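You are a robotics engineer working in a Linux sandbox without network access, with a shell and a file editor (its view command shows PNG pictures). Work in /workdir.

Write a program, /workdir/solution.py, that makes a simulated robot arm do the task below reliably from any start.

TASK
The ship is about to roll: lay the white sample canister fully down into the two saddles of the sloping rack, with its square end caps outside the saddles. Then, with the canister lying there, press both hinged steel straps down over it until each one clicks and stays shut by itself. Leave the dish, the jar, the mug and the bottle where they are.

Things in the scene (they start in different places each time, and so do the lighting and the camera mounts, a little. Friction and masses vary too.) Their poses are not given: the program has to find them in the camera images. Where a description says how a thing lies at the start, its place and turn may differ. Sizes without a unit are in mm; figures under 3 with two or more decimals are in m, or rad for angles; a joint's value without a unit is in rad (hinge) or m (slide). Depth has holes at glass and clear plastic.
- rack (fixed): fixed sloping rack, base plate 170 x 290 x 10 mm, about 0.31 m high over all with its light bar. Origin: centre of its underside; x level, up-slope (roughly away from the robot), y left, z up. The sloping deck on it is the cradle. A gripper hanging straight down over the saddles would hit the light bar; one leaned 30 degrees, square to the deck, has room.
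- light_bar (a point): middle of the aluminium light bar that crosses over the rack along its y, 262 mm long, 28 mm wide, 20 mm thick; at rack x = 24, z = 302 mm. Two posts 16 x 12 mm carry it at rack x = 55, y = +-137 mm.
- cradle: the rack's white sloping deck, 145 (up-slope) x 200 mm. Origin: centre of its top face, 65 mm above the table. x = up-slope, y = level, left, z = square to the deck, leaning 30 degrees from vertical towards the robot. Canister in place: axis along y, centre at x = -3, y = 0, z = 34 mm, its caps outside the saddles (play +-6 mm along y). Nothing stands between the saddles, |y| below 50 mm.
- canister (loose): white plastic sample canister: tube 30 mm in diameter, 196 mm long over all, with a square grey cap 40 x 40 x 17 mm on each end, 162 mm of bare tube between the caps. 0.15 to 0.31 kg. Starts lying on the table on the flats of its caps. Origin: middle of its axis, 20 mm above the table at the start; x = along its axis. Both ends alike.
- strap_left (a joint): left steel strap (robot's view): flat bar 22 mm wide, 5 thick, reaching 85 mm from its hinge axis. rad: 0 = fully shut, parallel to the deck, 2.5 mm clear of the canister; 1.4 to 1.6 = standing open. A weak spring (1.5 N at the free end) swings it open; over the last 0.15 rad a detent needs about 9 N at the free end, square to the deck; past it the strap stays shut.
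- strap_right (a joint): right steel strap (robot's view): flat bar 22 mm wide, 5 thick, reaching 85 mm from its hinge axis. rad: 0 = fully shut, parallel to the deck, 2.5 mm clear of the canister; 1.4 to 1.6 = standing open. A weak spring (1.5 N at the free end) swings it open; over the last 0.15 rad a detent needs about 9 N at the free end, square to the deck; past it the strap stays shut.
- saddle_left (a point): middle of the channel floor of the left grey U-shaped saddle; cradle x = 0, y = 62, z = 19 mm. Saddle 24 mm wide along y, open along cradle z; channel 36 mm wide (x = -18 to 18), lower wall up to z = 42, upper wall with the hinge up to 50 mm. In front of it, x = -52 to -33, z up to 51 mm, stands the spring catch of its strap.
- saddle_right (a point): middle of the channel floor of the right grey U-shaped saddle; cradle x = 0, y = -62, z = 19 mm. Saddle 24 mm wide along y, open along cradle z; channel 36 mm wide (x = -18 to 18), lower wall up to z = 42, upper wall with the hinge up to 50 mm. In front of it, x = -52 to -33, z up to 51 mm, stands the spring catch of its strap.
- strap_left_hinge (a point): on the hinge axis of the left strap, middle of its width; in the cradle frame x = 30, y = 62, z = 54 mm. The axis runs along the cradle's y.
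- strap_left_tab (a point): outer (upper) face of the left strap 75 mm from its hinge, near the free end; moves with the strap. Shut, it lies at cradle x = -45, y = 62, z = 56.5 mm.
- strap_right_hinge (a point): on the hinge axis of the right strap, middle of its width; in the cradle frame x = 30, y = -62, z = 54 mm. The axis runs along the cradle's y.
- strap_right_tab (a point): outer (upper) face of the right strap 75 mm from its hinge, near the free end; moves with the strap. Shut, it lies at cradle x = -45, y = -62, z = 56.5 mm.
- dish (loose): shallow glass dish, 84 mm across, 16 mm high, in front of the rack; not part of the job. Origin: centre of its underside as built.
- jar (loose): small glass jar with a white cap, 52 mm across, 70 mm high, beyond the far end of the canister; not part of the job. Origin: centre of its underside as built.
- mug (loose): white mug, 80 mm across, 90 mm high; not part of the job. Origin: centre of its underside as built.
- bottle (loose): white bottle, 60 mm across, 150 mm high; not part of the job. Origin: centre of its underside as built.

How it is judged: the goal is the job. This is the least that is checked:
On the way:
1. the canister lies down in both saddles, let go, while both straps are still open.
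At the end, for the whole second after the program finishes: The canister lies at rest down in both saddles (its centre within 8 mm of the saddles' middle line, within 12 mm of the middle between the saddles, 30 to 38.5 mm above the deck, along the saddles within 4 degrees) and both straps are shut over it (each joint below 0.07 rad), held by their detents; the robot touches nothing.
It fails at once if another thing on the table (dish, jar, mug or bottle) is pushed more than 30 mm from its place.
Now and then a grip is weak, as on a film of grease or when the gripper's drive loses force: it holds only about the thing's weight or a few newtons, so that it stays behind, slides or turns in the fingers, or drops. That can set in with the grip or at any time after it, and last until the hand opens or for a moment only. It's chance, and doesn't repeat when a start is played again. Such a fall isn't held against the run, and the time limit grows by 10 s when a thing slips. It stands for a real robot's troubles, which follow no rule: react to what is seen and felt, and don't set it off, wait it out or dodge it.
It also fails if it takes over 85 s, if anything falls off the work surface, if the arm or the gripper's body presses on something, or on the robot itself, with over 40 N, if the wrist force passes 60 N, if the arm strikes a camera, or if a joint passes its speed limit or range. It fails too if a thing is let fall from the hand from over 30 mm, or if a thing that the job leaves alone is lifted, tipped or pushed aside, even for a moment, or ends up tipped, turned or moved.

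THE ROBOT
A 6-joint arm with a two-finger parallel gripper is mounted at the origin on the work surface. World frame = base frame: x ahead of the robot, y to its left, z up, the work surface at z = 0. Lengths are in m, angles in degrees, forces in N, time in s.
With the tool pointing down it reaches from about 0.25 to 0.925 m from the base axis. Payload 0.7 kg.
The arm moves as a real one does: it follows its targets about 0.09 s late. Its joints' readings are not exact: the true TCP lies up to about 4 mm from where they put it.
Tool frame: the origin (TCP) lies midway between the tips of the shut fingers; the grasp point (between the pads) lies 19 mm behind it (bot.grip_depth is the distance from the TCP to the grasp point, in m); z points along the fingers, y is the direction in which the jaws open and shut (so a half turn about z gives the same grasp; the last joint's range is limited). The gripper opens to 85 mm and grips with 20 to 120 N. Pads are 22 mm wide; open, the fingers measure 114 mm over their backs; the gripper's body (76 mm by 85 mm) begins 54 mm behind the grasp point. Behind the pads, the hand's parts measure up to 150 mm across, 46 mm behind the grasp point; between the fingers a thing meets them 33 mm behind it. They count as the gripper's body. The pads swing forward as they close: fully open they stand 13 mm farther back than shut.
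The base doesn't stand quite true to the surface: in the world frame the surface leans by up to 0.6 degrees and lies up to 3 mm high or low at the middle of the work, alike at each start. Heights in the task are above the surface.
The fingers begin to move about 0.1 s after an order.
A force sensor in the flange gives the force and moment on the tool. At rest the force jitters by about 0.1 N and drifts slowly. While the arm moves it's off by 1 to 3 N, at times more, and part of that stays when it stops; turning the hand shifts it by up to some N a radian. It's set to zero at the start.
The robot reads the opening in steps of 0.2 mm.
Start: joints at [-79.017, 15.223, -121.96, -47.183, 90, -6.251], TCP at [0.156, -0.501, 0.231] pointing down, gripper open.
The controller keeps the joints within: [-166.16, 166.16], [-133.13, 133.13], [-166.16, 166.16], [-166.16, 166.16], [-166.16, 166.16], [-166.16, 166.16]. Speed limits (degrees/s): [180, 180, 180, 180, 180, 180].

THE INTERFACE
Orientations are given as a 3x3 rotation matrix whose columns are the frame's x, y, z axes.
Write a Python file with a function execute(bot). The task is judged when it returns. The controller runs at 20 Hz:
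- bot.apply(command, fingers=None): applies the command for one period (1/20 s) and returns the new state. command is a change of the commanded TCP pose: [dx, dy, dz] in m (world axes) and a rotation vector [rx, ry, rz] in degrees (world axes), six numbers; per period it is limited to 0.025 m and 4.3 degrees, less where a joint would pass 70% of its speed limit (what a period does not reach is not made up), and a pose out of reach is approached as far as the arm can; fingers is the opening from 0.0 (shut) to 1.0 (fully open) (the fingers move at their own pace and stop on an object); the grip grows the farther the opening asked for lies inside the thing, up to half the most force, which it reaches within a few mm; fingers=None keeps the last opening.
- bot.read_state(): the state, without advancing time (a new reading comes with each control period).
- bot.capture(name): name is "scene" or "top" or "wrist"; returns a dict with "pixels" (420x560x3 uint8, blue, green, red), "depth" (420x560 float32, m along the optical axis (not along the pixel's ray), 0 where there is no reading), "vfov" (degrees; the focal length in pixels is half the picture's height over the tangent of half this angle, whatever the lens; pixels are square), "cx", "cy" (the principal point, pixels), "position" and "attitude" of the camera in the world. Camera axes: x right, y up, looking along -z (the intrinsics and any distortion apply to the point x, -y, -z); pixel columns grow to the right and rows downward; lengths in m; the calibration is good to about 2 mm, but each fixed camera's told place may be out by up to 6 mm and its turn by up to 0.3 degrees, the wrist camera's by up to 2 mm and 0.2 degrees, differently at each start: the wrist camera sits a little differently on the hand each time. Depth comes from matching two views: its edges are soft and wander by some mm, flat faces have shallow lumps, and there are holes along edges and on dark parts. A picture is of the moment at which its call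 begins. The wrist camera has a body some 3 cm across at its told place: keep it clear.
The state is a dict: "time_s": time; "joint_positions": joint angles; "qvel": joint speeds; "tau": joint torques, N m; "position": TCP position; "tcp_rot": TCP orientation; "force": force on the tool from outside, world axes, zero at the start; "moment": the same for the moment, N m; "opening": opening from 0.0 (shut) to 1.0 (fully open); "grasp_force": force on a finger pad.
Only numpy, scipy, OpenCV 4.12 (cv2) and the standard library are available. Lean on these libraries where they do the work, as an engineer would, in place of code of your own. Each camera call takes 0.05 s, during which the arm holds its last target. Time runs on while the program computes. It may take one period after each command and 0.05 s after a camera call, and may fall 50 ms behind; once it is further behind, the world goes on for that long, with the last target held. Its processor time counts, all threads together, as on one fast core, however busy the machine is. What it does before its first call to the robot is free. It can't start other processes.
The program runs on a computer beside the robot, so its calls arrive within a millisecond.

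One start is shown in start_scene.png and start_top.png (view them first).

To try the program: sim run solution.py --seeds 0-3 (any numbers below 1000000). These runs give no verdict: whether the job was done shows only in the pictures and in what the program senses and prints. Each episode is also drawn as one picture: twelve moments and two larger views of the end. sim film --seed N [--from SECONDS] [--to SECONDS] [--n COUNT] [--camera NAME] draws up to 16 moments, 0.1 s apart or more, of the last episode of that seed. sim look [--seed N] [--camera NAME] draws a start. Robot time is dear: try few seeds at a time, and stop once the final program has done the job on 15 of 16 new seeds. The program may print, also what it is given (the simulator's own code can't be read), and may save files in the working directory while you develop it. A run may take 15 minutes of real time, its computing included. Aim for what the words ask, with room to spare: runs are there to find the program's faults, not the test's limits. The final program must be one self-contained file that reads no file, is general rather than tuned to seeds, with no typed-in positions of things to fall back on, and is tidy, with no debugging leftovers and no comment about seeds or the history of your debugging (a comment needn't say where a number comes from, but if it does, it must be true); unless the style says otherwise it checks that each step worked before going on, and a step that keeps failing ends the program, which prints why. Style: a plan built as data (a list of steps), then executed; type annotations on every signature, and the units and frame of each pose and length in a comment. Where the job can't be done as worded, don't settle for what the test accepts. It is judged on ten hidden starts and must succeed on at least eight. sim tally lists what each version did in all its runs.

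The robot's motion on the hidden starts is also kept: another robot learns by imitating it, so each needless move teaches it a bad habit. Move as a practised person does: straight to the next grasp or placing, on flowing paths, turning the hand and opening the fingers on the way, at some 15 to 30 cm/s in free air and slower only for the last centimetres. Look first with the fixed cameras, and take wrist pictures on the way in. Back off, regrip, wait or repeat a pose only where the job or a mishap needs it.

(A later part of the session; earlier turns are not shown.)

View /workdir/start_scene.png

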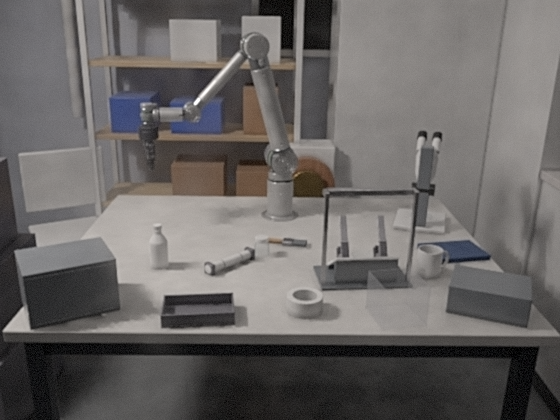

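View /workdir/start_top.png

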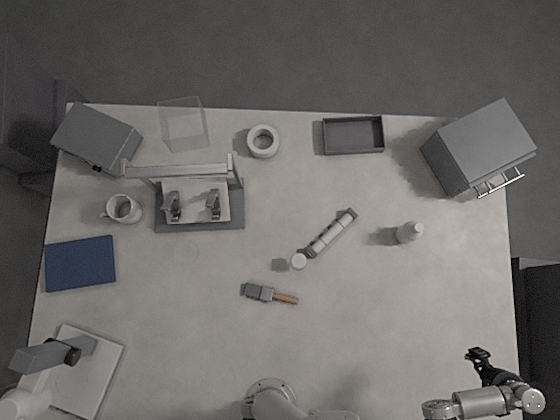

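```bash
cd /workdir; cat > solution.py <<'E'
"""Lay the sample canister into the rack's saddles and press both straps shut.

Lengths are in m, angles in rad, forces in N and times in s. The frames are:
  world     the robot's base: x ahead, y left, z up
  tool      origin at the TCP, z along the fingers, y along the jaws' travel
  rack      origin under the middle of the base plate, x away from the robot, z up
  cradle    origin in the middle of the deck, x up-slope, y left, z square to the deck
  canister  origin in the middle of its axis, x along it

Paths are splines through hand "keys": the TCP's x, y, z (m), the x and y of the rotation
vector that tilts the hand from straight down (rad) and the hand's yaw (rad), all in the
world frame. A "waypoint" is a key followed by the top speed there (m/s).
"""
from __future__ import annotations

import itertools
from dataclasses import dataclass
from functools import partial
from typing import Any, Callable

import cv2
import numpy as np
from scipy import ndimage
from scipy.interpolate import BSpline
from scipy.optimize import least_squares, minimize
from scipy.spatial.transform import Rotation

Array = np.ndarray
cv2.setNumThreads(1)


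class StepFailed(Exception):
    """A step did not have its intended effect; the message says why."""


# ---------------------------------------------------------------- geometry

@dataclass(frozen=True)
class Pose:
    """A frame within a parent frame."""

    pos: Array  # origin, m, parent frame
    rot: Array  # 3x3, columns are the axes in the parent frame

    def __matmul__(self, other: Pose) -> Pose:
        return Pose(self.outward(other.pos), self.rot @ other.rot)

    def inverse(self) -> Pose:
        return Pose(-self.pos @ self.rot, self.rot.T)

    def outward(self, points: Array) -> Array:
        """Points (m) from this frame into the parent frame."""
        return points @ self.rot.T + self.pos

    def inward(self, points: Array) -> Array:
        """Points (m) from the parent frame into this frame."""
        return (points - self.pos) @ self.rot

    def shifted(self, offset: Array) -> Pose:
        """This pose moved by an offset (m, parent frame)."""
        return Pose(self.pos + offset, self.rot)


def turn(axis: str, angle: float) -> Array:
    """Rotation matrix for an angle (rad) about the x, y or z axis."""
    return Rotation.from_euler(axis, angle).as_matrix()


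def frame_along(axis: Array, up: Array) -> Array:
    """Rotation matrix whose x is `axis` and whose z is as near to `up` as can be."""
    x = axis / np.linalg.norm(axis)
    y = np.cross(up, x)
    y /= np.linalg.norm(y)
    return np.column_stack([x, y, np.cross(x, y)])


def wrap(angle: Array) -> Array:
    """Angles (rad) brought into -pi..pi."""
    return (angle + np.pi) % (2 * np.pi) - np.pi


def box_distance(points: Array, boxes: Array) -> Array:
    """Signed distance (m) from N points to boxes given as rows x0, x1, y0, y1, z0, z1 (m)."""
    gaps = [np.maximum(boxes[:, 2 * i, None] - points[:, i], points[:, i] - boxes[:, 2 * i + 1, None])
            for i in range(3)]
    outside = np.sqrt(sum(np.maximum(gap, 0.0) ** 2 for gap in gaps))
    inside = np.minimum(np.maximum(np.maximum(gaps[0], gaps[1]), gaps[2]), 0.0)
    return (outside + inside).min(axis=0)


def mirrored(points: Array) -> Array:
    """Points (m) folded onto the +y side of their frame."""
    return np.column_stack([points[:, 0], np.abs(points[:, 1]), points[:, 2]])


# ---------------------------------------------------------------- the things' shapes

UP = np.array([0.0, 0.0, 1.0])
SLOPE = np.radians(30.0)
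CRADLE = Pose(np.array([0.0, 0.0, 0.065]), turn("y", -SLOPE))  # m, rack frame
BAR_TOP = np.array([0.024, 0.0, 0.312])  # middle of the light bar's top, m, rack frame
BAR_SPAN = 0.286  # with its posts, m

# Boxes, m, rack frame, left half.
WEDGE_BOX = np.array([[-0.0628, 0.0628, -0.100, 0.100, 0.0, 0.110]])  # cut off by the deck
FRAME_BOXES = np.array([
    [-0.085, 0.085, -0.145, 0.145, -0.010, 0.010],  # base plate
    [0.047, 0.063, 0.131, 0.143, 0.0, 0.312],  # post
    [0.010, 0.063, 0.131, 0.143, 0.292, 0.312],  # bracket
    [0.010, 0.038, -0.140, 0.140, 0.292, 0.312],  # light bar
])
# Boxes, m, cradle frame, left half.
SADDLE_BOXES = np.array([
    [-0.026, 0.035, 0.050, 0.074, -0.010, 0.019],  # channel floor
    [-0.026, -0.018, 0.050, 0.074, -0.010, 0.042],  # lower wall
    [0.018, 0.035, 0.050, 0.074, -0.010, 0.0435],  # upper wall
    [0.025, 0.035, 0.050, 0.074, -0.010, 0.057],  # hinge
    [-0.052, -0.020, 0.050, 0.074, -0.010, 0.012],  # foot of the catch
    [-0.052, -0.042, 0.050, 0.074, -0.010, 0.045],  # catch
    [-0.042, -0.034, 0.052, 0.072, 0.042, 0.050],  # nose of the catch
])
SADDLE_ROOM = np.array([  # simpler and roomier, with wherever an open strap may stand
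    [-0.052, 0.035, 0.050, 0.074, 0.0, 0.050],
    [0.012, 0.036, 0.050, 0.074, 0.0, 0.140],
    [0.003, 0.030, 0.050, 0.074, 0.108, 0.124],  # the latch tooth under the strap
])
HINGE = np.array([0.030, 0.062, 0.054])  # left strap, m, cradle frame
TAB = np.array([-0.045, 0.062, 0.0565])  # left strap when shut, m, cradle frame
SEAT = np.array([-0.001, 0.0, 0.034])  # where the canister's middle is let go, m, cradle frame
LEFT, RIGHT = 1, -1  # sign of y in the cradle frame

TUBE_RADIUS = 0.015  # m
HALF_LENGTH = 0.098  # m
CAP_BOX = np.array([[0.081, HALF_LENGTH, -0.020, 0.020, -0.020, 0.020]])  # m, canister frame
AXIS_HEIGHT = 0.020  # above the table when lying on it, m


def rack_distance(points: Array, saddles: Array = SADDLE_BOXES) -> Array:
    """Signed distance (m) to the rack from points (m, rack frame)."""
    points = mirrored(points)
    on_deck = CRADLE.inward(points)
    wedge = np.maximum(box_distance(points, WEDGE_BOX), on_deck[:, 2])
    return np.minimum.reduce([wedge, box_distance(points, FRAME_BOXES), box_distance(on_deck, saddles)])


def canister_distance(points: Array) -> Array:
    """Signed distance (m) to the canister from points (m, canister frame)."""
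    points = np.abs(points)
    tube = np.maximum(np.hypot(points[:, 1], points[:, 2]) - TUBE_RADIUS, points[:, 0] - HALF_LENGTH)
    return np.minimum(tube, box_distance(points, CAP_BOX))


# ---------------------------------------------------------------- the robot's shape

# Link lengths, m, fitted to the robot's own joint and TCP readings.
SHOULDER_HEIGHT, UPPER_ARM, FOREARM, WRIST_LINK, WRIST_OFFSET, TOOL_LENGTH = (
    0.2548, 0.4607, 0.3438, 0.1672, 0.0572, 0.2158)
JAW_TRAVEL = 0.085  # m
GRIP_DEPTH = 0.014  # the canister's axis lies this far behind the TCP, m
HELD = Pose(np.array([0.0, 0.0, -GRIP_DEPTH]), np.diag([1.0, -1.0, -1.0]))  # canister, m, tool frame
SHUT, RELEASED, READY, ON_TUBE = 0.0, 0.55, 0.68, 2 * TUBE_RADIUS / JAW_TRAVEL  # openings, 0..1


def key_of(hand: Pose) -> Array:
    """Key for a hand pose (world), its yaw on the turn that the last joint can reach."""
    fingers = hand.rot[:, 2]
    axis = np.cross(-UP, fingers)
    tilt = axis / np.sinc(np.arctan2(np.linalg.norm(axis), -fingers[2]) / np.pi)
    level = Rotation.from_rotvec(-tilt).apply(hand.rot[:, 0])
    bearing = np.arctan2(hand.pos[1], hand.pos[0])
    return np.r_[hand.pos, tilt[:2], bearing + wrap(np.arctan2(level[1], level[0]) - bearing)]


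def rotations_of(keys: Array) -> Array:
    """The hand's rotation matrices (world) for N keys."""
    cos, sin, zero = np.cos(keys[:, 5]), np.sin(keys[:, 5]), np.zeros(len(keys))
    down = np.column_stack([cos, sin, zero, sin, -cos, zero, zero, zero, zero - 1]).reshape(-1, 3, 3)
    return Rotation.from_rotvec(np.column_stack([keys[:, 3:5], zero])).as_matrix() @ down


def hand_spheres(opening: float, holding: Pose | None) -> Array:
    """Spheres round the hand and what it holds, as rows x, y, z, radius (m, tool frame)."""
    pad = opening * JAW_TRAVEL / 2
    rows = [[0.0, 0.0, -z, radius] for z, radius in
            ((0.095, 0.034), (0.135, 0.043), (0.165, 0.043), (0.205, 0.031), (0.245, 0.034))]
    rows.append([0.0815, 0.006, -0.1426, 0.024])  # wrist camera
    for side in (1, -1):
        rows += [[x, side * (pad + 0.003), -0.005 - pad / 8, 0.005] for x in (-0.007, 0.007)]
        rows += [[0.0, side * (pad + 0.005), -0.028, 0.014],
                 [0.0, side * (pad + 0.016), -0.060, 0.020],
                 [0.0, side * (pad / 4 + 0.044), -0.100, 0.024]]
    if holding is not None:
        rows += [[*holding.outward(np.array([x, 0.0, 0.0])), radius] for x, radius in
                 ((-0.087, 0.028), (-0.05, 0.018), (-0.02, 0.018), (0.02, 0.018), (0.05, 0.018), (0.087, 0.028))]
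    return np.array(rows)


class Posture:
    """The arm's inverse kinematics for N keys; its points are in m, world frame."""

    def __init__(self, keys: Array) -> None:
        self.tcp, self.rot = keys[:, :3], rotations_of(keys)
        fingers = self.rot[:, :, 2]
        self.wrist = self.tcp - TOOL_LENGTH * fingers
        radius = np.maximum(np.hypot(self.wrist[:, 0], self.wrist[:, 1]), WRIST_OFFSET)
        base = np.arctan2(self.wrist[:, 1], self.wrist[:, 0]) - np.arcsin(WRIST_OFFSET / radius)
        ahead = np.column_stack([np.cos(base), np.sin(base), np.zeros_like(base)])
        self.left = np.cross(UP, ahead)
        self.link = np.cross(fingers, self.left)
        self.link /= np.linalg.norm(self.link, axis=1, keepdims=True)
        self.joint4 = self.wrist - WRIST_LINK * self.link

        out, rise = (self.joint4 * ahead).sum(axis=1), self.joint4[:, 2] - SHOULDER_HEIGHT
        self.stretch = np.hypot(out, rise)  # from the shoulder to joint 4, m
        fold = np.arccos(np.clip((self.stretch ** 2 - UPPER_ARM ** 2 - FOREARM ** 2)
                                 / (2 * UPPER_ARM * FOREARM), -1.0, 1.0))
        shoulder = np.arctan2(out, rise) - np.arctan2(FOREARM * np.sin(fold), UPPER_ARM + FOREARM * np.cos(fold))
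        self.elbow = (UPPER_ARM * np.sin(shoulder)[:, None] * ahead
                      + (SHOULDER_HEIGHT + UPPER_ARM * np.cos(shoulder))[:, None] * UP)
        pitch = np.arctan2((self.link * ahead).sum(axis=1), self.link[:, 2])
        spin = np.arctan2(-(self.link * self.rot[:, :, 1]).sum(axis=1), (self.link * self.rot[:, :, 0]).sum(axis=1))
        untwisted = base - keys[:, 5]
        self.joints = np.column_stack([  # rad
            base, shoulder, -fold, pitch - shoulder - fold,
            np.arccos(-(fingers * self.left).sum(axis=1)), untwisted + wrap(spin - untwisted)])

    def spheres(self, hand: Array) -> tuple[Array, Array]:
        """Centres (N x S x 3, m, world) and radii (S, m) of spheres round the hand and arm."""
        forearm_end = self.joint4 - 0.045 * self.left
        arm = [(self.wrist - back * self.link, 0.033) for back in (0.04, 0.08, 0.12)]
        arm += [(self.joint4 - aside * self.left, 0.042) for aside in (0.005, 0.05, 0.095)]
        arm += [(forearm_end + share * (self.elbow - forearm_end), 0.036) for share in (0.15, 0.3, 0.45, 0.6)]
        centres = self.tcp[:, None] + (self.rot @ hand[:, :3].T).transpose(0, 2, 1)
        return (np.concatenate([centres, np.stack([centre for centre, _ in arm], axis=1)], axis=1),
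                np.r_[hand[:, 3], [radius for _, radius in arm]])

    def joint_room(self) -> Array:
        """Room (N x 3, m, or its like) before the arm is too folded, too stretched or too twisted."""
        return np.column_stack([self.stretch - 0.160, 0.800 - self.stretch,
                                0.2 * (np.radians(163.0) - np.abs(self.joints[:, 5]))])


# ---------------------------------------------------------------- perception

def point_cloud(picture: dict[str, Any], stride: int, edge: float) -> Array:
    """Points (m, world) of a picture, without those where depth jumps by over `edge` (m)."""
    depth = picture["depth"]
    smooth = cv2.morphologyEx(depth, cv2.MORPH_GRADIENT, np.ones((3, 3), np.uint8)) < edge
    rows, cols = np.nonzero((smooth & (depth > 0))[::stride, ::stride])
    rows, cols = rows * stride, cols * stride
    return picture["position"] + pixel_rays(picture, rows, cols) * depth[rows, cols, None]


def pixel_rays(picture: dict[str, Any], rows: Array, cols: Array) -> Array:
    """Rays (world) through pixels, each 1 m long along the optical axis."""
    focal = picture["depth"].shape[0] / 2 / np.tan(np.radians(picture["vfov"]) / 2)
    rays = np.column_stack([(cols - picture["cx"]) / focal, (picture["cy"] - rows) / focal, -np.ones(len(rows))])
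    return rays @ picture["attitude"].T


def thinned(points: Array, count: int) -> Array:
    """At most `count` of the points, evenly picked."""
    return points[np.linspace(0, len(points) - 1, min(count, len(points))).astype(int)]


def fit_pose(points: Array, distance: Callable[[Array], Array], guess: Pose,
             noise: float, freedom: tuple[float, float]) -> Pose:
    """Pose (world) near `guess` that lays a shape on points (m, world) with the given noise (m).

    `freedom` says how far the guess may be out: in place (m) and in turn (rad).
    """
    local, scale = guess.inward(points), np.repeat(freedom, 3)

    def change(step: Array) -> Pose:
        return Pose(step[:3] * scale[:3], Rotation.from_rotvec(step[3:] * scale[3:]).as_matrix())

    def residuals(step: Array) -> Array:
        return np.r_[distance(change(step).inward(local)) / noise, step]

    step = np.zeros(6)
    for tolerance in (4.0, 1.0):
        step = least_squares(residuals, step, loss="cauchy", f_scale=tolerance, ftol=2e-3, max_nfev=8).x
    return guess @ change(step)


def find_table(points: Array) -> Pose:
    """The work surface (world; z is its normal) from the top camera's points (m, world)."""
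    near = thinned(points[np.abs(points[:, 2]) < 0.02], 2000)
    terms = np.column_stack([near[:, :2], np.ones(len(near))])

    def residuals(plane: Array) -> Array:
        return terms @ plane - near[:, 2]

    slope_x, slope_y, height = least_squares(residuals, np.zeros(3), loss="cauchy", f_scale=0.003).x
    return Pose(height * UP, frame_along(np.array([1.0, 0.0, slope_x]), np.array([-slope_x, -slope_y, 1.0])))


MAP_CORNER = np.array([0.10, -0.66])  # of the mapped part of the work surface, x and y, m, world
MAP_SIZE = np.array([0.86, 1.32])  # m


def map_cells(points: Array, cell: float) -> tuple[Array, Array]:
    """Row and column of each point (m, world) in a plan view with cells of `cell` m."""
    return tuple(((points[:, :2] - MAP_CORNER) / cell).astype(int).T)


def on_map(points: Array) -> Array:
    """Those of the points (m, world) that lie over the mapped part of the work surface."""
    place = points[:, :2] - MAP_CORNER
    return points[((place > 0) & (place < MAP_SIZE)).all(axis=1)]


def plan_view(points: Array, cell: float) -> Array:
    """Plan view, with cells of `cell` m, that is 1 where there are points (m, world)."""
    view = np.zeros((MAP_SIZE / cell).astype(int) + 1, np.float32)
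    view[map_cells(points, cell)] = 1.0
    return view


def find_rack(points: Array, table: Pose) -> Pose:
    """The rack (world), found by its light bar among the top camera's points (m, world)."""
    high = points[np.abs(table.inward(points)[:, 2] - BAR_TOP[2]) < 0.012]
    labels = ndimage.label(ndimage.binary_dilation(plan_view(high, 0.01), iterations=2))[0][map_cells(high, 0.01)]
    for label in np.unique(labels):
        bar = high[labels == label]
        middle = np.median(bar, axis=0)
        along = np.linalg.svd(bar - middle, full_matrices=False)[2][0]
        spread = (bar - middle) @ along
        if len(bar) > 100 and abs(np.ptp(spread) - BAR_SPAN) < 0.05:
            across = np.cross(along, table.rot[:, 2])
            rot = frame_along(across * np.sign(across @ middle), table.rot[:, 2])
            guess = Pose(middle + along * (spread.min() + spread.max()) / 2 - rot @ BAR_TOP, rot)
            local = guess.inward(points)
            near = points[(local[:, 2] > 0.007) & (np.abs(local[:, :2]) < 0.16).all(axis=1)]
            near = near[rack_distance(guess.inward(near)) < 0.012]
            return fit_pose(thinned(near, 1000), rack_distance, guess, 0.003, (0.01, 0.01))
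    raise StepFailed("the rack's light bar is not in the top picture")


def refine_rack(points: Array, guess: Pose) -> Pose:
    """The rack (world) fitted to wrist camera points (m, world), with the saddles weighted up."""
    local = guess.inward(points)
    points = thinned(points[(np.abs(local[:, :2]) < [0.08, 0.155]).all(axis=1)], 8000)
    points = points[np.abs(rack_distance(guess.inward(points))) < 0.014]
    on_deck = mirrored((guess @ CRADLE).inward(points))
    raised = (on_deck[:, 2] > 0.008) & (np.abs(on_deck[:, 1] - HINGE[1]) < 0.03)
    raised |= guess.inward(points)[:, 2] > 0.115
    points = np.vstack([thinned(points[raised], 400), thinned(points[~raised], 400)])
    if len(points) < 400:
        raise StepFailed("the wrist camera does not see the rack")
    rack = fit_pose(points, rack_distance, guess, 0.001, (0.008, 0.01))
    if np.median(np.abs(rack_distance(rack.inward(points)))) > 0.002:
        raise StepFailed("the rack's shape does not fit the wrist picture")
    return rack


def search_canister(loose: Array, bare: Array) -> Pose:
    """Rough pose (world) of the best canister-shaped ridge among `loose` points (m, world).

    `bare` points (m, world) are where the table itself is seen.
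    """
    cell = 0.005  # m
    ridge, floor = plan_view(loose, cell), plan_view(bare, cell)
    dx, dy = np.mgrid[-22:23, -22:23] * cell
    best_score, best = 0.0, None
    for yaw in np.radians(np.arange(0, 180, 6)):
        along, across = np.abs(dx * np.cos(yaw) + dy * np.sin(yaw)), np.abs(dy * np.cos(yaw) - dx * np.sin(yaw))
        core = ((along < HALF_LENGTH) & (across < 0.011)).astype(np.float32)
        flanks = ((along < 0.07) & (np.abs(across - 0.034) < 0.008)).astype(np.float32)
        score = (cv2.filter2D(ridge, -1, core - flanks) - 0.5 * cv2.filter2D(floor, -1, core)) / core.sum()
        index = np.unravel_index(score.argmax(), score.shape)
        if score[index] > best_score:
            best_score = score[index]
            best = Pose(np.r_[MAP_CORNER + (np.array(index) + 0.5) * cell, 0.0], turn("z", yaw))
    if best_score < 0.4:
        raise StepFailed("the canister is not to be seen")
    local = best.inward(loose)
    crest = local[(np.abs(local[:, 0]) < HALF_LENGTH) & (np.abs(local[:, 1]) < 0.01)]
    slope, height = np.polyfit(crest[:, 0], crest[:, 2], 1)
    return best @ Pose((height - TUBE_RADIUS) * UP, turn("y", -np.arctan(slope)))


def refine_canister(points: Array, guess: Pose, noise: float) -> Pose:
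    """The canister (world) fitted to points (m, world) with the given noise (m)."""
    local = guess.inward(points)
    points = thinned(points[(np.abs(local[:, 0]) < 0.13) & (np.hypot(local[:, 1], local[:, 2]) < 0.045)], 700)
    if len(points) < 100:
        raise StepFailed("the canister is not where it was expected")
    pose = fit_pose(points, canister_distance, guess, noise, (0.01, 0.1))

    # The tube says nothing about the place along the axis or the roll: search for the caps.
    trials = [pose @ Pose(np.array([slide, 0.0, 0.0]), turn("x", roll))
              for slide in np.linspace(-0.03, 0.03, 11) for roll in np.radians([0, 30, -30])]
    misses = canister_distance(np.vstack([trial.inward(points) for trial in trials])).reshape(len(trials), -1)
    pose = trials[np.log1p((misses / (2 * noise)) ** 2).sum(axis=1).argmin()]
    pose = fit_pose(points, canister_distance, pose, noise, (0.01, 0.1))

    local = pose.inward(points)
    on_shape = np.abs(canister_distance(local)) < 2.5 * noise
    if on_shape.mean() < 0.6 or (on_shape & (np.abs(local[:, 0]) > CAP_BOX[0, 0])).sum() < 15:
        raise StepFailed("the canister's shape does not fit the picture")
    return pose


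def strap_angle(points: Array, cradle: Pose, side: int) -> float:
    """A strap's angle from shut (rad), from wrist camera points (m, world)."""
    local = cradle.inward(points) - HINGE * [1, side, 1]
    radius = np.hypot(local[:, 0], local[:, 2])
    on_strap = (np.abs(local[:, 1]) < 0.008) & (radius > 0.025) & (radius < 0.08) & (local[:, 2] > -0.002)
    if on_strap.sum() < 30:
        raise StepFailed("the wrist camera does not see the strap")
    half_thickness = TAB[2] - HINGE[2]
    return float(np.median((np.arctan2(local[:, 2], -local[:, 0]) - half_thickness / radius)[on_strap]))


class Scene:
    """What stands still: the table, the rack and the clutter (all in the world frame)."""

    CELL = 0.01  # of the clutter map, m
    LAYERS = 32
    GLASS_HEIGHT = 0.025  # taken for whatever leaves a hole in the depth, m

    def __init__(self, picture: dict[str, Any], points: Array) -> None:
        self.table = find_table(points)
        self.rack = find_rack(points, self.table)
        holes = cv2.morphologyEx((picture["depth"] == 0).astype(np.uint8), cv2.MORPH_OPEN, np.ones((5, 5), np.uint8))
        rays = pixel_rays(picture, *np.nonzero(holes))
        glass = picture["position"] + rays * (self.GLASS_HEIGHT / 2 - picture["position"][2]) / rays[:, 2:]
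        self.glass = on_map(glass + self.GLASS_HEIGHT / 2 * UP)
        self.clutter = np.ones((1, 1, 1))  # distance to the nearest clutter, m

    @property
    def cradle(self) -> Pose:
        return self.rack @ CRADLE

    def height(self, points: Array) -> Array:
        """Height (m) of points (m, world) above the table."""
        return (points - self.table.pos) @ self.table.rot[:, 2]

    def rack_gap(self, points: Array) -> Array:
        """Distance (m) from points (m, world) to the rack with its straps open."""
        return rack_distance(self.rack.inward(points), SADDLE_ROOM)

    def clutter_gap(self, points: Array) -> Array:
        """Distance (m) from points (m, world) to the other things on the table."""
        cells = (points - np.r_[MAP_CORNER, 0.0]) / self.CELL - 0.5
        return ndimage.map_coordinates(self.clutter, cells.T, order=1, mode="nearest")

    def map_clutter(self, points: Array, canister: Pose) -> None:
        """Take all of the points (m, world) that are not table, rack or canister as solid columns."""
        points = points[(self.height(points) > 0.014) & (points[:, 2] < self.LAYERS * self.CELL)]
        points = np.vstack([points, self.glass])
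        points = points[(self.rack_gap(points) > 0.015) & (canister_distance(canister.inward(points)) > 0.012)]
        tops = np.zeros_like(plan_view(points, self.CELL))
        np.maximum.at(tops, map_cells(points, self.CELL), points[:, 2])
        free = (np.arange(self.LAYERS) + 0.5) * self.CELL > tops[:, :, None]
        self.clutter = ndimage.distance_transform_edt(free, sampling=self.CELL)

    def clearances(self, keys: Array, hand: Array) -> Array:
        """For each of N keys, the room (m) round each of the robot's spheres and in its joints."""
        posture = Posture(keys)
        centres, radii = posture.spheres(hand)
        points = centres.reshape(-1, 3)
        gaps = np.minimum.reduce([self.height(points), self.rack_gap(points), self.clutter_gap(points)])
        return np.hstack([gaps.reshape(len(keys), -1) - radii, posture.joint_room()])


# ---------------------------------------------------------------- motion

PERIOD = 0.05  # s
FAST, NEAR, SLOW, TOUCH = 0.29, 0.16, 0.07, 0.025  # m/s
ACCELERATION = 0.8  # m/s^2
JOINT_SPEED = np.radians(105.0)  # rad/s
KEY_SCALE = np.array([1.0, 1.0, 1.0, 0.21, 0.21, 0.21])  # counts a turn (rad) as a length (m)
MARGIN = 0.03  # room sought round the robot in free air, m
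BUMP_FORCE = 25.0  # N


def spline_weights(count: int, samples: int) -> Array:
    """Matrix that turns `count` control points into samples of their clamped B-spline."""
    degree = min(3, count - 1)
    knots = np.r_[np.zeros(degree), np.linspace(0, 1, count - degree + 1), np.ones(degree)]
    return BSpline.design_matrix(np.linspace(0, 1, samples), knots, degree).toarray()


def timed_keys(waypoints: Array, start_speed: float) -> Array:
    """One key per control period along the waypoints' spline, ending at rest."""
    path = spline_weights(len(waypoints), 240) @ waypoints
    keys, legs = path[:, :6], np.diff(path[:, :6], axis=0) * KEY_SCALE
    lengths = np.maximum(np.linalg.norm(legs, axis=1), 1e-9)
    bend = np.linalg.norm(np.diff(legs / lengths[:, None], axis=0), axis=1) / lengths[1:]
    joint_rate = np.abs(np.diff(Posture(keys).joints, axis=0)).max(axis=1) / lengths
    speeds = np.minimum.reduce([path[1:-1, 6], np.sqrt(1.5 * ACCELERATION / (bend + 1e-6)),
                                JOINT_SPEED / (joint_rate[1:] + 1e-6)])
    squares = np.r_[start_speed, speeds, 0.0] ** 2
    gain = 2 * ACCELERATION * np.r_[0.0, np.cumsum(lengths)]
    squares = np.minimum.accumulate(squares - gain) + gain
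    speeds = np.sqrt(np.maximum(np.minimum.accumulate((squares + gain)[::-1])[::-1] - gain, 1e-8))
    times = np.r_[0.0, np.cumsum(2 * lengths / (speeds[:-1] + speeds[1:]))]
    ticks = np.arange(1, np.ceil(times[-1] / PERIOD) + 1) * PERIOD
    return np.column_stack([np.interp(ticks, times, column) for column in keys.T])


def waypoint(hand: Pose, speed: float) -> Array:
    """Waypoint for a hand pose (world) and a top speed (m/s)."""
    return np.r_[key_of(hand), speed]


def crowding(clearances: Array) -> Array:
    """Cost (m of detour) of clearances (m) that fall short of the margin, summed over the last axis."""
    return 150.0 * (np.maximum(MARGIN - clearances, 0.0) ** 2).sum(axis=-1)


def route(scene: Scene, hand: Array, head: list[Array], tail: list[Array]) -> list[Array]:
    """Two waypoints that join `head` to `tail` by a short, smooth path clear of everything."""
    first, last = np.array(head)[:, :6], np.array(tail)[:, :6]
    weights = spline_weights(len(head) + 2 + len(tail), 32)
    direct = first[-1] + np.array([[1 / 3], [2 / 3]]) * (last[0] - first[-1])
    free = [0, 1, 2, 5]  # the tilt is left to change evenly

    def judge(detours: Array) -> tuple[Array, Array]:
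        controls = np.tile(np.vstack([first, direct, last]), (len(detours), 1, 1))
        controls[:, len(head):len(head) + 2, free] += detours.reshape(-1, 2, 4) / KEY_SCALE[free]
        paths = weights @ controls
        room = scene.clearances(paths.reshape(-1, 6), hand).reshape(len(detours), len(weights), -1)
        legs = np.diff(paths, axis=1) * KEY_SCALE
        cost = (np.linalg.norm(legs, axis=2).sum(axis=1) + 30.0 * (np.diff(legs, axis=1) ** 2).sum(axis=(1, 2))
                + crowding(room).sum(axis=1))
        return cost, room

    def cost_and_slope(detour: Array) -> tuple[float, Array]:
        cost = judge(detour + np.vstack([np.zeros(8), 1e-4 * np.eye(8)]))[0]
        return cost[0], (cost[1:] - cost[0]) / 1e-4

    inward = -direct[:, :2] / np.linalg.norm(direct[:, :2], axis=1, keepdims=True)
    starts = np.array([np.column_stack([pull * inward + [0.0, aside], [rise, rise], [0.0, 0.0]]).ravel()
                       for pull, aside, rise in itertools.product((0.0, 0.15), (0.0, 0.1, -0.1), (0.0, 0.12, 0.3))])
    for start in starts[np.argsort(judge(starts)[0])[:4]]:
        detour = minimize(cost_and_slope, start, jac=True, method="L-BFGS-B", bounds=[(-0.4, 0.4)] * 8,
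                          options={"maxfun": 25, "ftol": 3e-4}).x
        room = judge(detour[None])[1][0]
        if (room > np.minimum(np.minimum(room[0], room[-1]) - 0.004, 0.006)).all():
            direct[:, free] += detour.reshape(2, 4) / KEY_SCALE[free]
            return [np.r_[key, FAST] for key in direct]
    raise StepFailed("there is no clear path")


class Arm:
    """Streams paths to the robot. A path cut short flows on into the next one."""

    def __init__(self, bot: Any) -> None:
        self.bot = bot
        self.state = bot.read_state()
        self.key = key_of(self.hand)  # as last commanded
        self.velocity = np.zeros(6)  # of the key, per s
        self.fingers = 1.0  # opening asked for
        self.rest_force = np.zeros(3)  # reading at the start of the current path, N, world

    @property
    def hand(self) -> Pose:
        """The tool's measured pose (world)."""
        return Pose(self.state["position"], self.state["tcp_rot"])

    @property
    def push(self) -> Array:
        """Force (N, world) that has come on the tool since the current path began."""
        return self.state["force"] - self.rest_force

    def command(self, key: Array) -> None:
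        before, after = rotations_of(np.array([self.key, key]))
        spin = Rotation.from_matrix(after @ before.T).as_rotvec(degrees=True)
        self.state = self.bot.apply(np.r_[key[:3] - self.key[:3], spin], self.fingers)
        self.velocity, self.key = (key - self.key) / PERIOD, key

    def move(self, waypoints: list[Array], until: Callable[[], bool] | None = None) -> bool:
        """Follow the waypoints' spline; return True as soon as `until` holds."""
        speed = float(np.linalg.norm(self.velocity * KEY_SCALE))
        start = [np.r_[self.key, max(speed, waypoints[0][6])]]
        if speed > SLOW:
            start.append(np.r_[self.key + self.velocity * speed / (3 * ACCELERATION), speed])
        self.rest_force = self.state["force"]
        for key in timed_keys(np.array(start + waypoints), speed):
            self.command(key)
            if until is not None and until():
                return True
            if np.linalg.norm(self.push) > BUMP_FORCE:
                self.yield_to_contact()
                raise StepFailed("the hand bumped into something")
        self.velocity = np.zeros(6)
        return False

    def wait(self, duration: float, until: Callable[[], bool] | None = None) -> bool:
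        """Hold still for at most `duration` (s); return True as soon as `until` holds."""
        for _ in range(round(duration / PERIOD)):
            self.command(self.key)
            if until is not None and until():
                return True
        return False

    def yield_to_contact(self) -> None:
        """Pull the target back to where the hand is, so that it presses no harder."""
        self.command(np.r_[self.hand.pos, self.key[3:]])
        self.velocity = np.zeros(6)

    def brake(self) -> None:
        while (speed := np.linalg.norm(self.velocity * KEY_SCALE)) > SLOW:
            self.command(self.key + self.velocity * PERIOD * (1 - SLOW / speed))
        self.velocity = np.zeros(6)

    def near(self, place: Array, distance: float) -> bool:
        """Whether the TCP is within `distance` (m) of a place (m, world)."""
        return bool(np.linalg.norm(self.hand.pos - place) < distance)

    def wrist_points(self) -> Array:
        """Points (m, world) of a wrist picture, without the hand itself."""
        self.state = self.bot.read_state()
        points = point_cloud(self.bot.capture("wrist"), 3, 0.008)
        local = self.hand.inward(points)
        width = np.where(local[:, 2] > -0.04, self.state["opening"] * JAW_TRAVEL / 2 + 0.02, 0.09)
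        return points[(np.abs(local[:, 0]) > 0.022) | (np.abs(local[:, 1]) > width) | (local[:, 2] > 0.006)]

    def without_robot(self, points: Array) -> Array:
        """Those of the points (m, world) that are not on the robot."""
        centres, radii = Posture(self.key[None]).spheres(hand_spheres(self.state["opening"], None))
        keep = np.hypot(points[:, 0], points[:, 1]) > 0.22
        raised = np.flatnonzero(keep & (points[:, 2] > centres[0, :, 2].min() - 0.03))
        for centre, radius in zip(centres[0], radii):
            keep[raised] &= np.linalg.norm(points[raised] - centre, axis=1) > radius + 0.025
        return points[keep]


# ---------------------------------------------------------------- the job

# The hand's lean from straight down, its top towards the robot, rad. It leans more where the
# light bar or a strap's tip is near, and less in front of the rack, where the elbow folds up.
LEAN_FRONT, LEAN_SEAT, LEAN_PRESS = np.radians([20.0, 33.0, 24.0])
# Places of the canister's middle on the way in under the straps' teeth, m, cradle frame.
DOOR, PORCH, MOUTH = np.array([[-0.058, 0.0, 0.122], [-0.026, 0.0, 0.092], [-0.001, 0.0, 0.070]])
SWEEP_RADIUS = 0.073  # of the fingertips' arc round a strap's hinge, m
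SHUT_ANGLE = 0.07  # rad


class Job:
    """The steps of the job and what they know; poses are in the world frame unless noted."""

    def __init__(self, bot: Any) -> None:
        self.arm = Arm(bot)
        self.scene: Scene
        self.canister: Pose  # where it was last seen lying
        self.held = HELD  # the canister in the tool frame
        self.roll = 0.0  # of the hand about the canister's axis at the grasp, rad
        self.camera_side = LEFT  # where the wrist camera is when the hand is over the rack

    # Poses of the hand.

    def over_rack(self, place: Array, lean: float) -> Pose:
        """Hand with its TCP at `place` (m, cradle frame), leaning by `lean` (rad)."""
        upright = np.array([[0, self.camera_side, 0], [self.camera_side, 0, 0], [0, 0, -1.0]])
        return Pose(self.scene.cradle.outward(place), self.scene.rack.rot @ turn("y", -lean) @ upright)

    def bringing(self, place: Array, lean: float) -> Pose:
        """Hand that holds the canister along the saddles with its middle at `place` (m, cradle frame)."""
        held = Pose(self.held.pos, frame_along(self.held.rot[:, 0], -UP))
        return self.over_rack(place, lean) @ Pose(np.zeros(3), HELD.rot) @ held.inverse()

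    def way_out(self, hand: Pose) -> Array:
        """Unit vector (world) away from the canister, square to it, on the side of a hand that grips it."""
        return frame_along(self.canister.rot[:, 0], -hand.rot[:, 2])[:, 2]

    def grasp_on(self, canister: Pose) -> Pose:
        """Hand that grips a canister as chosen in `choose_grasp`."""
        rot = frame_along(canister.rot[:, 0], UP) @ turn("x", self.roll)
        return Pose(canister.pos, rot) @ self.held.inverse()

    def fits_between_straps(self) -> bool:
        """Whether the canister sits squarely enough in the hand for the hand to enter the rack."""
        body = self.held.inward(np.array([[0.0, 0.0, -0.09], [0.0, 0.0, -0.14]]))
        return bool(np.abs(body[:, 0]).max() < 0.009 and -0.03 < self.held.pos[2] < -0.003)

    def choose_grasp(self) -> None:
        """Pick the roomiest grasp with the least turning; an askew one only if no square one is clear."""
        hand, lying = hand_spheres(READY, None), self.canister
        square = [(0.0, 0.0)]
        askew = list(itertools.product((0.0, -0.025, 0.025, -0.045, 0.045), np.radians([0, -12, 12, -24, 24])))
        doors = {}
        for self.camera_side in (LEFT, RIGHT):
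            doors[self.camera_side] = key_of(self.over_rack(DOOR, LEAN_FRONT))
        for variants in (square, askew):
            options, keys = [], []
            for flip, roll, (slide, pitch) in itertools.product((0.0, np.pi), np.radians([0, -10, 10, -20, 20, -32, 32]),
                                                                variants):
                self.canister = lying @ Pose(np.zeros(3), turn("z", flip))
                self.roll = roll
                self.held = Pose(HELD.pos, turn("y", pitch) @ HELD.rot) @ Pose(np.array([slide, 0, 0]), np.eye(3))
                grasp = self.grasp_on(self.canister)
                options.append((self.canister, self.roll, self.held, 0.5 * abs(roll) + 0.5 * abs(pitch) + 3 * abs(slide)))
                keys.append(key_of(grasp) + np.outer([0.0, 0.04, 0.08, 0.12], np.r_[self.way_out(grasp), 0, 0, 0]))
            keys = np.array(keys)
            room = self.scene.clearances(keys.reshape(-1, 6), hand).reshape(len(keys), -1)
            onward = {side: np.abs(keys[:, 0, 5] - door[5]) for side, door in doors.items()}
            turning = np.abs(keys[:, 0, 5] - self.arm.key[5]) + 1.5 * np.minimum(onward[LEFT], onward[RIGHT])
            cost = crowding(room) + 0.1 * turning + [option[3] for option in options]
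            cost[room.min(axis=1) < 0.002] = np.inf
            if np.isfinite(cost.min()):
                best = cost.argmin()
                self.canister, self.roll, self.held, _ = options[best]
                self.camera_side = LEFT if onward[LEFT][best] < onward[RIGHT][best] else RIGHT
                return
        raise StepFailed("the hand has no room to grip the canister")

    # Sensing.

    def dropped(self) -> bool:
        return self.arm.state["opening"] < ON_TUBE - 0.08

    def carry_along(self, waypoints: list[Array], until: Callable[[], bool] | None = None) -> bool:
        """Move as `Arm.move` does, but fail at once if the canister leaves the fingers."""
        def stop() -> bool:
            return self.dropped() or (until is not None and until())

        stopped = self.arm.move(waypoints, stop)
        if self.dropped():
            raise StepFailed("the canister slipped out of the fingers")
        return stopped

    def loose_points(self, points: Array) -> Array:
        """Those of the wrist camera's points (m, world) that are neither table nor rack."""
        points = points[self.scene.height(points) > 0.014]
        return points[rack_distance(self.scene.rack.inward(points)) > 0.004]

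    def see_canister(self, points: Array, guess: Pose) -> Pose:
        """The canister near `guess`, from wrist camera points (m, world)."""
        near = points[np.linalg.norm(points - guess.pos, axis=1) < 0.135]
        return refine_canister(self.loose_points(thinned(near, 6000)), guess, 0.001)

    def see_held(self, points: Array) -> None:
        """Measure how the canister sits in the hand, from wrist camera points (m, world)."""
        self.held = self.arm.hand.inverse() @ self.see_canister(points, self.arm.hand @ self.held)

    def check_seated(self, canister: Pose) -> None:
        local = self.scene.cradle.inverse() @ canister
        error, skew = local.pos - SEAT, np.arccos(min(abs(local.rot[1, 0]), 1.0))
        if (np.abs(error) > [0.006, 0.009, 0.0035]).any() or skew > np.radians(3.0):
            raise StepFailed(f"the canister is not down in the saddles: off by {np.round(error * 1000)} mm "
                             f"and {np.degrees(skew):.1f} degrees")

    # The steps.

    def survey(self) -> None:
        """Find the table, the rack, the canister and the clutter with the top camera."""
        picture = self.arm.bot.capture("top")
        points = self.arm.without_robot(on_map(point_cloud(picture, 1, 0.06)))
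        self.scene = scene = Scene(picture, points)
        heights = scene.height(points)
        low = points[(heights > 0.012) & (heights < 0.052)]
        low = low[scene.rack_gap(low) > 0.008]
        guess = search_canister(low[scene.height(low) > 0.024], points[heights < 0.01])
        seen = refine_canister(low, guess, 0.003)
        lying = frame_along(np.cross(seen.rot[:, 1], scene.table.rot[:, 2]), scene.table.rot[:, 2])
        self.canister = Pose(seen.pos + (AXIS_HEIGHT - scene.height(seen.pos)) * UP, lying)
        scene.map_clutter(points, self.canister)

    def reach(self) -> None:
        """Go to the canister, correcting the grasp by a wrist picture on the way down."""
        arm = self.arm
        self.choose_grasp()
        grasp = self.grasp_on(self.canister)
        out = self.way_out(grasp)
        descent = [waypoint(grasp.shifted(height * out), speed)
                   for height, speed in ((0.15, FAST), (0.08, NEAR), (0.0, NEAR))]
        arm.fingers = READY
        if arm.near(grasp.pos, 0.2):
            arm.move([waypoint(grasp.shifted(0.09 * out), NEAR)])
        else:
            detour = route(self.scene, hand_spheres(READY, None), [arm.key], descent)
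            arm.move(detour + descent, partial(arm.near, grasp.pos, 0.115))
        self.canister = self.see_canister(arm.wrist_points(), self.canister)
        grasp = self.grasp_on(self.canister)
        arm.move([waypoint(grasp.shifted(height * out), speed)
                  for height, speed in ((0.05, NEAR), (0.025, NEAR), (0.0, SLOW))])

    def grip(self) -> None:
        """Close the fingers on the tube."""
        arm = self.arm

        def gripping() -> bool:
            return arm.state["grasp_force"] > 30.0

        arm.fingers = SHUT
        arm.wait(0.9, gripping)
        if abs(arm.state["opening"] - ON_TUBE) > 0.07:
            raise StepFailed("the fingers did not close on the tube")

    def lift_and_route(self, tail: list[Array], holding: Pose) -> list[Array]:
        """Waypoints that lift the canister (`holding`, tool frame) off its support and lead into `tail`."""
        hand = self.arm.hand
        lift = [np.r_[self.arm.key + np.r_[height * self.way_out(hand), 0, 0, 0], speed]
                for height, speed in ((0.02, NEAR), (0.06, FAST))]
        head = [np.r_[self.arm.key, NEAR]] + lift
        return lift + route(self.scene, hand_spheres(ON_TUBE, holding), head, tail) + tail

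    def carry(self) -> None:
        """Bring the canister before the saddles, measuring the rack and the grip on the way in."""
        if not self.fits_between_straps():
            raise StepFailed("only an askew grasp was clear, so the canister must be moved first")
        arm = self.arm
        tail = [waypoint(self.bringing(DOOR, LEAN_FRONT), NEAR), waypoint(self.bringing(PORCH, SLOPE), NEAR)]
        self.carry_along(self.lift_and_route(tail, self.held), partial(arm.near, tail[-1][:3], 0.05))
        points = arm.wrist_points()
        self.see_held(points)
        if not self.fits_between_straps():
            raise StepFailed("the canister has slid or turned in the fingers")
        self.scene.rack = refine_rack(points, self.scene.rack)

    def seat(self) -> None:
        """Lower the canister into the saddles until they carry it, and see that it is down."""
        arm, normal = self.arm, self.scene.cradle.rot[:, 2]

        def touching() -> bool:
            return arm.push @ normal > 6.0

        way_in = [waypoint(self.bringing(place, lean), speed) for place, lean, speed in (
            (PORCH, SLOPE, NEAR), (MOUTH, LEAN_SEAT, 0.1), (SEAT + 0.02 * UP, LEAN_SEAT, SLOW), (SEAT, LEAN_SEAT, SLOW))]
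        self.carry_along(way_in, partial(arm.near, way_in[-1][:3], 0.015))
        if self.carry_along([waypoint(self.bringing(SEAT - 0.003 * UP, LEAN_SEAT), TOUCH)], touching):
            arm.yield_to_contact()
        self.see_held(arm.wrist_points())
        self.check_seated(arm.hand @ self.held)

    def let_go(self) -> None:
        """Open the fingers and rise between the straps, checking that the canister stays seated."""
        arm = self.arm
        self.canister = arm.hand @ self.held
        self.open_fingers(RELEASED)
        rise = [waypoint(self.over_rack(np.array(place), LEAN_SEAT), NEAR)
                for place in ((SEAT[0], 0.0, 0.065), (0.01, 0.0, 0.11))]
        arm.move(rise, partial(self.risen_to, 0.06))
        points = arm.wrist_points()
        self.canister = self.see_canister(points, self.canister)
        self.check_seated(self.canister)

    def risen_to(self, height: float) -> bool:
        """Whether the TCP is over `height` (m) above the deck."""
        return bool(self.scene.cradle.inward(self.arm.hand.pos)[2] > height)

    def open_fingers(self, opening: float) -> None:
        def opened() -> bool:
            return self.arm.state["opening"] > opening - 0.08

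        self.arm.fingers = opening
        if not self.arm.wait(1.0, opened):
            raise StepFailed("the fingers did not open")

    def press_strap(self, side: int) -> None:
        """Reach behind a strap with shut fingers, sweep it down and press it through its detent."""
        arm, normal = self.arm, self.scene.cradle.rot[:, 2]
        hinge, tab = HINGE * [1, side, 1], TAB * [1, side, 1]

        def bottomed() -> bool:
            return arm.push @ normal > 18.0

        def on_arc(degrees: float) -> Array:
            return hinge + SWEEP_RADIUS * np.array([-np.cos(np.radians(degrees)), 0.0, np.sin(np.radians(degrees))])

        stations = [  # TCP (m, cradle frame), lean, speed
            ((0.025, 0.0, 0.108), LEAN_SEAT, FAST),
            ((0.058, side * 0.015, 0.120), LEAN_SEAT, NEAR),
            ((0.060, side * 0.056, 0.122), LEAN_SEAT, NEAR),
            (on_arc(103), LEAN_SEAT, NEAR),
            (on_arc(80), LEAN_SEAT, NEAR),
            (on_arc(58), SLOPE, NEAR),
            (on_arc(36), LEAN_PRESS, NEAR),
            (tab + 0.022 * UP, LEAN_PRESS, SLOW),
            (tab + 0.008 * UP, LEAN_PRESS, SLOW),
        ]
        sweep = [waypoint(self.over_rack(np.array(place), lean), speed) for place, lean, speed in stations]
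        arm.fingers = SHUT
        arm.move(sweep, partial(arm.near, sweep[-1][:3], 0.014))
        if arm.move([waypoint(self.over_rack(tab - 0.003 * UP, LEAN_PRESS), TOUCH)], bottomed):
            arm.yield_to_contact()

    def check_strap(self, side: int) -> None:
        """Lift off a strap and see that it stays shut by itself."""
        rise = [waypoint(self.over_rack(np.array(place), LEAN_PRESS), NEAR)
                for place in ((TAB[0], side * TAB[1], 0.085), (-0.025, side * 0.04, 0.115))]
        self.arm.move(rise, partial(self.risen_to, 0.085))
        angle = strap_angle(self.arm.wrist_points(), self.scene.cradle, side)
        if angle > SHUT_ANGLE:
            raise StepFailed(f"the strap stands open by {angle:.2f} rad")

    def finish(self) -> None:
        """Come to rest clear of the rack."""
        self.arm.brake()
        self.arm.wait(0.15)

    # Recovery.

    def set_down(self) -> None:
        """Lay the held canister level on the nearest free part of the table."""
        arm, scene = self.arm, self.scene
        self.canister = now = arm.hand @ self.held
        level = frame_along(np.cross(np.cross(UP, now.rot[:, 0]), UP), UP)
        flats = np.argmax([(now.rot @ turn("x", quarter * np.pi / 2))[2, 2] for quarter in range(4)])
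        spots = [np.array([radius * np.cos(bearing), radius * np.sin(bearing), 0.0])
                 for radius in np.arange(0.36, 0.75, 0.03) for bearing in np.radians(np.arange(-45, 46, 3))]
        spots = np.array([spot + (AXIS_HEIGHT - scene.height(spot)) * UP for spot in spots])
        laying = Pose(np.zeros(3), level @ turn("x", -flats * np.pi / 2)) @ self.held.inverse()
        regripping = Pose(np.zeros(3), level) @ HELD.inverse()
        along = np.linspace(-HALF_LENGTH, HALF_LENGTH, 7)[:, None] * level[:, 0]
        body = (spots[:, None] + along).reshape(-1, 3)
        room = np.minimum(scene.rack_gap(body), scene.clutter_gap(body)).reshape(len(spots), -1) - 0.03
        cost = np.linalg.norm(spots - now.pos, axis=1) + 10 * crowding(room)
        for hand in (laying, regripping):
            keys = np.tile(key_of(hand.shifted(now.pos)), (len(spots), 1))
            keys[:, :3] = spots + hand.pos + 0.03 * UP
            cost += 10 * crowding(scene.clearances(keys, hand_spheres(READY, None)))
        laying = laying.shifted(spots[cost.argmin()])

        def touching() -> bool:
            return arm.push[2] > 8.0

        tail = [waypoint(laying.shifted(height * UP), speed) for height, speed in ((0.10, NEAR), (0.02, SLOW))]
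        if scene.height(now.pos) < 0.05 or self.inside_rack():
            self.carry_along(self.lift_and_route(tail, self.held))
        else:
            self.carry_along(route(scene, hand_spheres(ON_TUBE, self.held), [arm.key], tail) + tail)
        if self.carry_along([waypoint(laying.shifted(-0.008 * UP), TOUCH)], touching):
            arm.yield_to_contact()

    def inside_rack(self) -> bool:
        """Whether the TCP is down between the straps."""
        local = self.scene.cradle.inward(self.arm.hand.pos)
        return bool(abs(local[0]) < 0.04 and abs(local[1]) < 0.08 and local[2] < 0.08)

    def find_again(self) -> None:
        """Find the canister wherever it has come to lie: it is the one thing not yet in the scene."""
        arm, scene = self.arm, self.scene
        views = [point_cloud(arm.bot.capture("top"), 1, 0.06), arm.wrist_points()]
        points = arm.without_robot(on_map(np.vstack(views)))
        heights = scene.height(points)
        loose = points[(heights > 0.016) & (heights < 0.2)]
        loose = loose[(scene.clutter_gap(loose) > 0.015) & (rack_distance(scene.rack.inward(loose)) > 0.008)]
        loose = loose[box_distance(mirrored(scene.cradle.inward(loose)), SADDLE_ROOM[1:]) > 0.006]
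        self.canister = refine_canister(loose, search_canister(loose, points[heights < 0.01]), 0.003)

    def start_over(self) -> None:
        """Free the hand, laying the canister down if it is still held, and find the canister anew."""
        arm = self.arm
        arm.brake()
        if arm.fingers == SHUT and not self.dropped():
            self.set_down()
        self.open_fingers(READY)
        if self.scene.height(arm.hand.pos) < 0.08 or self.inside_rack():
            arm.move([np.r_[arm.key - np.r_[0.1 * arm.hand.rot[:, 2], 0, 0, 0], NEAR]])
        arm.wait(0.5)
        self.find_again()


@dataclass(frozen=True)
class Step:
    """One step of the plan, and how to go on if it fails."""

    name: str
    action: Callable[[Job], None]
    retry_from: str  # name of the step at which to resume
    recovery: Callable[[Job], None] | None = None  # done before resuming


PLAN = [
    Step("survey", Job.survey, "survey"),
    Step("reach", Job.reach, "reach", Job.start_over),
    Step("grip", Job.grip, "reach", Job.start_over),
    Step("carry", Job.carry, "reach", Job.start_over),
    Step("seat", Job.seat, "reach", Job.start_over),
    Step("let go", Job.let_go, "reach", Job.start_over),
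    Step("press left strap", partial(Job.press_strap, side=LEFT), "press left strap"),
    Step("check left strap", partial(Job.check_strap, side=LEFT), "press left strap"),
    Step("press right strap", partial(Job.press_strap, side=RIGHT), "press right strap"),
    Step("check right strap", partial(Job.check_strap, side=RIGHT), "press right strap"),
    Step("finish", Job.finish, "finish"),
]
MAX_FAILURES = 4  # of any one step


def execute(bot: Any) -> None:
    """Run the plan; a step that keeps failing ends the program."""
    job = Job(bot)
    names = [step.name for step in PLAN]
    failures = dict.fromkeys(names, 0)
    index, recovery = 0, None
    while index < len(PLAN):
        step = PLAN[index]
        try:
            if recovery is not None:
                recovery(job)
                recovery = None
            step.action(job)
            index += 1
        except StepFailed as reason:
            failures[step.name] += 1
            print(f"{job.arm.state['time_s']:.1f} s: '{step.name}' failed: {reason}")
            if failures[step.name] >= MAX_FAILURES:
                job.arm.brake()
                print(f"Giving up: '{step.name}' keeps failing.")
                return
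            index, recovery = names.index(step.retry_from), step.recovery
    print(f"{job.arm.state['time_s']:.1f} s: the canister is seated and both straps are shut.")
E
cat > dev/off.py <<'E'
import sys,time; sys.path[:0]=['/workdir/dev','/workdir']
from v import *
import solution as S
np.set_printoptions(precision=3,suppress=True,linewidth=170)
log,pics,o,Rc=pickle.load(open('/workdir/data/ex.pkl','rb'))
keys=np.array([S.key_of(S.Pose(s['position'],s['tcp_rot'])) for s in log])
print('ik',np.abs(np.degrees(S.Posture(keys).joints)-[s['joint_positions'] for s in log]).max(0))
class Bot:
    def __init__(s,d): s.d=d
    def read_state(s): return s.d['state']
    def capture(s,n): return s.d[n]
for k in range(8):
    j=S.Job(Bot(load(k))); t=time.process_time(); j.survey(); t1=time.process_time()
    print(k,'rack',j.scene.rack.pos,np.degrees(np.arctan2(*j.scene.rack.rot[1::-1,0])).round(1),'can',j.canister.pos,j.canister.rot[:,0],round(t1-t,2))
    try:
        j.choose_grasp(); t2=time.process_time(); g=j.grasp_on(j.canister); out=j.way_out(g)
        print('   roll',j.roll,'held',j.held.pos,j.held.rot[:,0],'side',j.camera_side,'key',S.key_of(g),round(t2-t1,2))
        des=[S.waypoint(g.shifted(h*out),.2) for h in (.15,.08,0)]
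        r=S.route(j.scene,S.hand_spheres(S.READY,None),[j.arm.key],des); t3=time.process_time()
        K=S.timed_keys(np.array([np.r_[j.arm.key,.29]]+r+des),0)
        print('   reach',r[0][:3],r[1][:3],round(t3-t2,2),len(K)/20,j.scene.clearances(K[:-12],S.hand_spheres(S.READY,None)).min().round(3))
        j.arm.key=S.key_of(g); j.arm.state={'position':g.pos,'tcp_rot':g.rot}
        tail=[S.waypoint(j.bringing(S.DOOR,S.LEAN_FRONT),.16),S.waypoint(j.bringing(S.PORCH,S.SLOPE),.16)]
        w=j.lift_and_route(tail,j.held); K=S.timed_keys(np.array([np.r_[j.arm.key,.16]]+w),0)
        print('   carry',w[2][:3],w[3][:3],round(time.process_time()-t3,2),len(K)/20,j.scene.clearances(K[14:-10],S.hand_spheres(S.ON_TUBE,j.held)).min().round(3),np.degrees(S.Posture(K).joints[:,2].min()).round())
    except S.StepFailed as e: print('   FAIL',e)
    if k==2:
        for p,s in pics[1:]:
            j.arm.bot=Bot({'state':s,**p}); t=time.process_time(); P=j.arm.wrist_points(); t1=time.process_time(); r=S.refine_rack(P,j.scene.rack); print('   wr',r.pos*1000,np.degrees(np.arctan2(*r.rot[1::-1,0])).round(2),r.rot[:,2],t1-t,time.process_time()-t1)
E
OMP_NUM_THREADS=1 OPENBLAS_NUM_THREADS=1 python3 dev/off.py
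```

```text
ik [0.007 0.009 0.004 0.009 0.003 0.007]
0 rack [ 0.547 -0.143  0.004] 2.9 can [0.676 0.022 0.023] [-0.022  1.    -0.003] 0.26
   roll 0.0 held [0.041 0.    0.004] [0.914 0.    0.407] side -1 key [ 0.675  0.061  0.01  -0.422 -0.009 -1.548] 0.07
   reach [ 0.26  -0.381  0.211] [0.306 0.136 0.155] 0.04 4.25 0.009
   carry [0.655 0.22  0.373] [0.31  0.14  0.049] 0.09 3.75 0.026 -159.0
1 rack [0.645 0.13  0.004] -12.1 can [ 0.597 -0.302  0.025] [-0.926  0.377  0.005] 0.24
   roll 0.0 held [ 0.     0.    -0.014] [1. 0. 0.] side -1 key [ 0.597 -0.302  0.011  0.002  0.004 -0.387] 0.0
   reach [ 0.197 -0.483  0.225] [ 0.238 -0.464  0.186] 0.02 2.95 0.076
   carry [ 0.728 -0.254  0.269] [0.434 0.027 0.075] 0.06 3.45 0.027 -141.0
2 rack [0.524 0.22  0.003] -14.0 can [ 0.594 -0.115  0.022] [-0.629  0.778  0.007] 0.24
   roll 0.0 held [ 0.     0.    -0.014] [1. 0. 0.] side -1 key [ 0.594 -0.115  0.008  0.005  0.004 -0.891] 0.0
   reach [ 0.201 -0.461  0.223] [ 0.257 -0.411  0.177] 0.02 3.2 0.1
   carry [0.368 0.108 0.134] [0.363 0.154 0.089] 0.04 2.7 0.028 -156.0
   wr [518.761 220.877   2.473] -13.73 [ 0.006 -0.003  1.   ] 0.001411851000000075 0.018270886999999902
   wr [518.327 220.972   2.051] -13.57 [ 0.007 -0.001  1.   ] 0.0014027600000001694 0.016318586999999996
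   wr [518.147 220.999   2.063] -13.28 [0.006 0.002 1.   ] 0.001410041000000195 0.01703557599999983
   wr [518.78  221.017   1.906] -13.49 [0.006 0.002 1.   ] 0.001390081000000043 0.015050315999999953
   wr [517.247 220.323   1.025] -13.3 [ 0.012 -0.     1.   ] 0.001377820000000085 0.014535525999999965
3 rack [ 0.567 -0.248 -0.005] 12.5 can [0.601 0.068 0.016] [ 0.803  0.596 -0.005] 0.24
   roll 0.0 held [ 0.     0.    -0.014] [1. 0. 0.] side -1 key [ 0.601  0.068  0.002 -0.003  0.004 -2.503] 0.0
   reach [ 0.253 -0.375  0.209] [ 0.339 -0.207  0.135] 0.03 3.8 0.028
   carry [ 0.353 -0.215  0.133] [ 0.412 -0.182  0.066] 0.04 2.85 0.028 -149.0
4 rack [ 0.635 -0.27   0.002] -7.6 can [0.599 0.124 0.022] [-0.887  0.462  0.004] 0.24
   roll 0.0 held [ 0.     0.    -0.014] [1. 0. 0.] side -1 key [ 0.599  0.124  0.008  0.002  0.004 -0.481] 0.0
   reach [ 0.21  -0.424  0.221] [ 0.299 -0.299  0.162] 0.02 3.9 0.095
   carry [ 0.611 -0.147  0.306] [ 0.44  -0.123  0.138] 0.04 3.1 0.025 -138.0
5 rack [ 0.608  0.075 -0.002] -12.5 can [ 0.589 -0.312  0.019] [ 0.715  0.699 -0.008] 0.23
   roll 0.0 held [ 0.     0.    -0.014] [1. 0. 0.] side -1 key [ 0.588 -0.312  0.005 -0.005  0.005 -2.368] 0.0
   reach [ 0.197 -0.483  0.224] [ 0.241 -0.464  0.183] 0.02 3.0 0.068
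   carry [ 0.403 -0.318  0.143] [0.436 0.022 0.076] 0.02 2.95 0.029 -151.0
6 rack [ 0.632 -0.27  -0.006] -6.7 can [0.556 0.231 0.015] [-0.787  0.616  0.006] 0.24
   roll 0.0 held [ 0.     0.    -0.014] [1. 0. 0.] side -1 key [ 0.556  0.231  0.001  0.004  0.005 -0.664] 0.0
   reach [ 0.212 -0.402  0.213] [ 0.311 -0.206  0.142] 0.02 4.1 0.077
   carry [0.35  0.022 0.127] [ 0.442 -0.061  0.056] 0.02 3.2 0.029 -157.0
7 rack [ 0.491  0.187 -0.001] -3.2 can [ 0.557 -0.114  0.02 ] [-0.888  0.46   0.006] 0.23
   roll 0.0 held [ 0.     0.    -0.014] [1. 0. 0.] side -1 key [ 0.557 -0.114  0.006  0.003  0.005 -0.478] 0.0
   reach [ 0.197 -0.462  0.223] [ 0.247 -0.413  0.178] 0.02 3.2 0.095
   carry [0.332 0.052 0.178] [0.372 0.145 0.146] 0.04 2.6 0.028 -159.0
```

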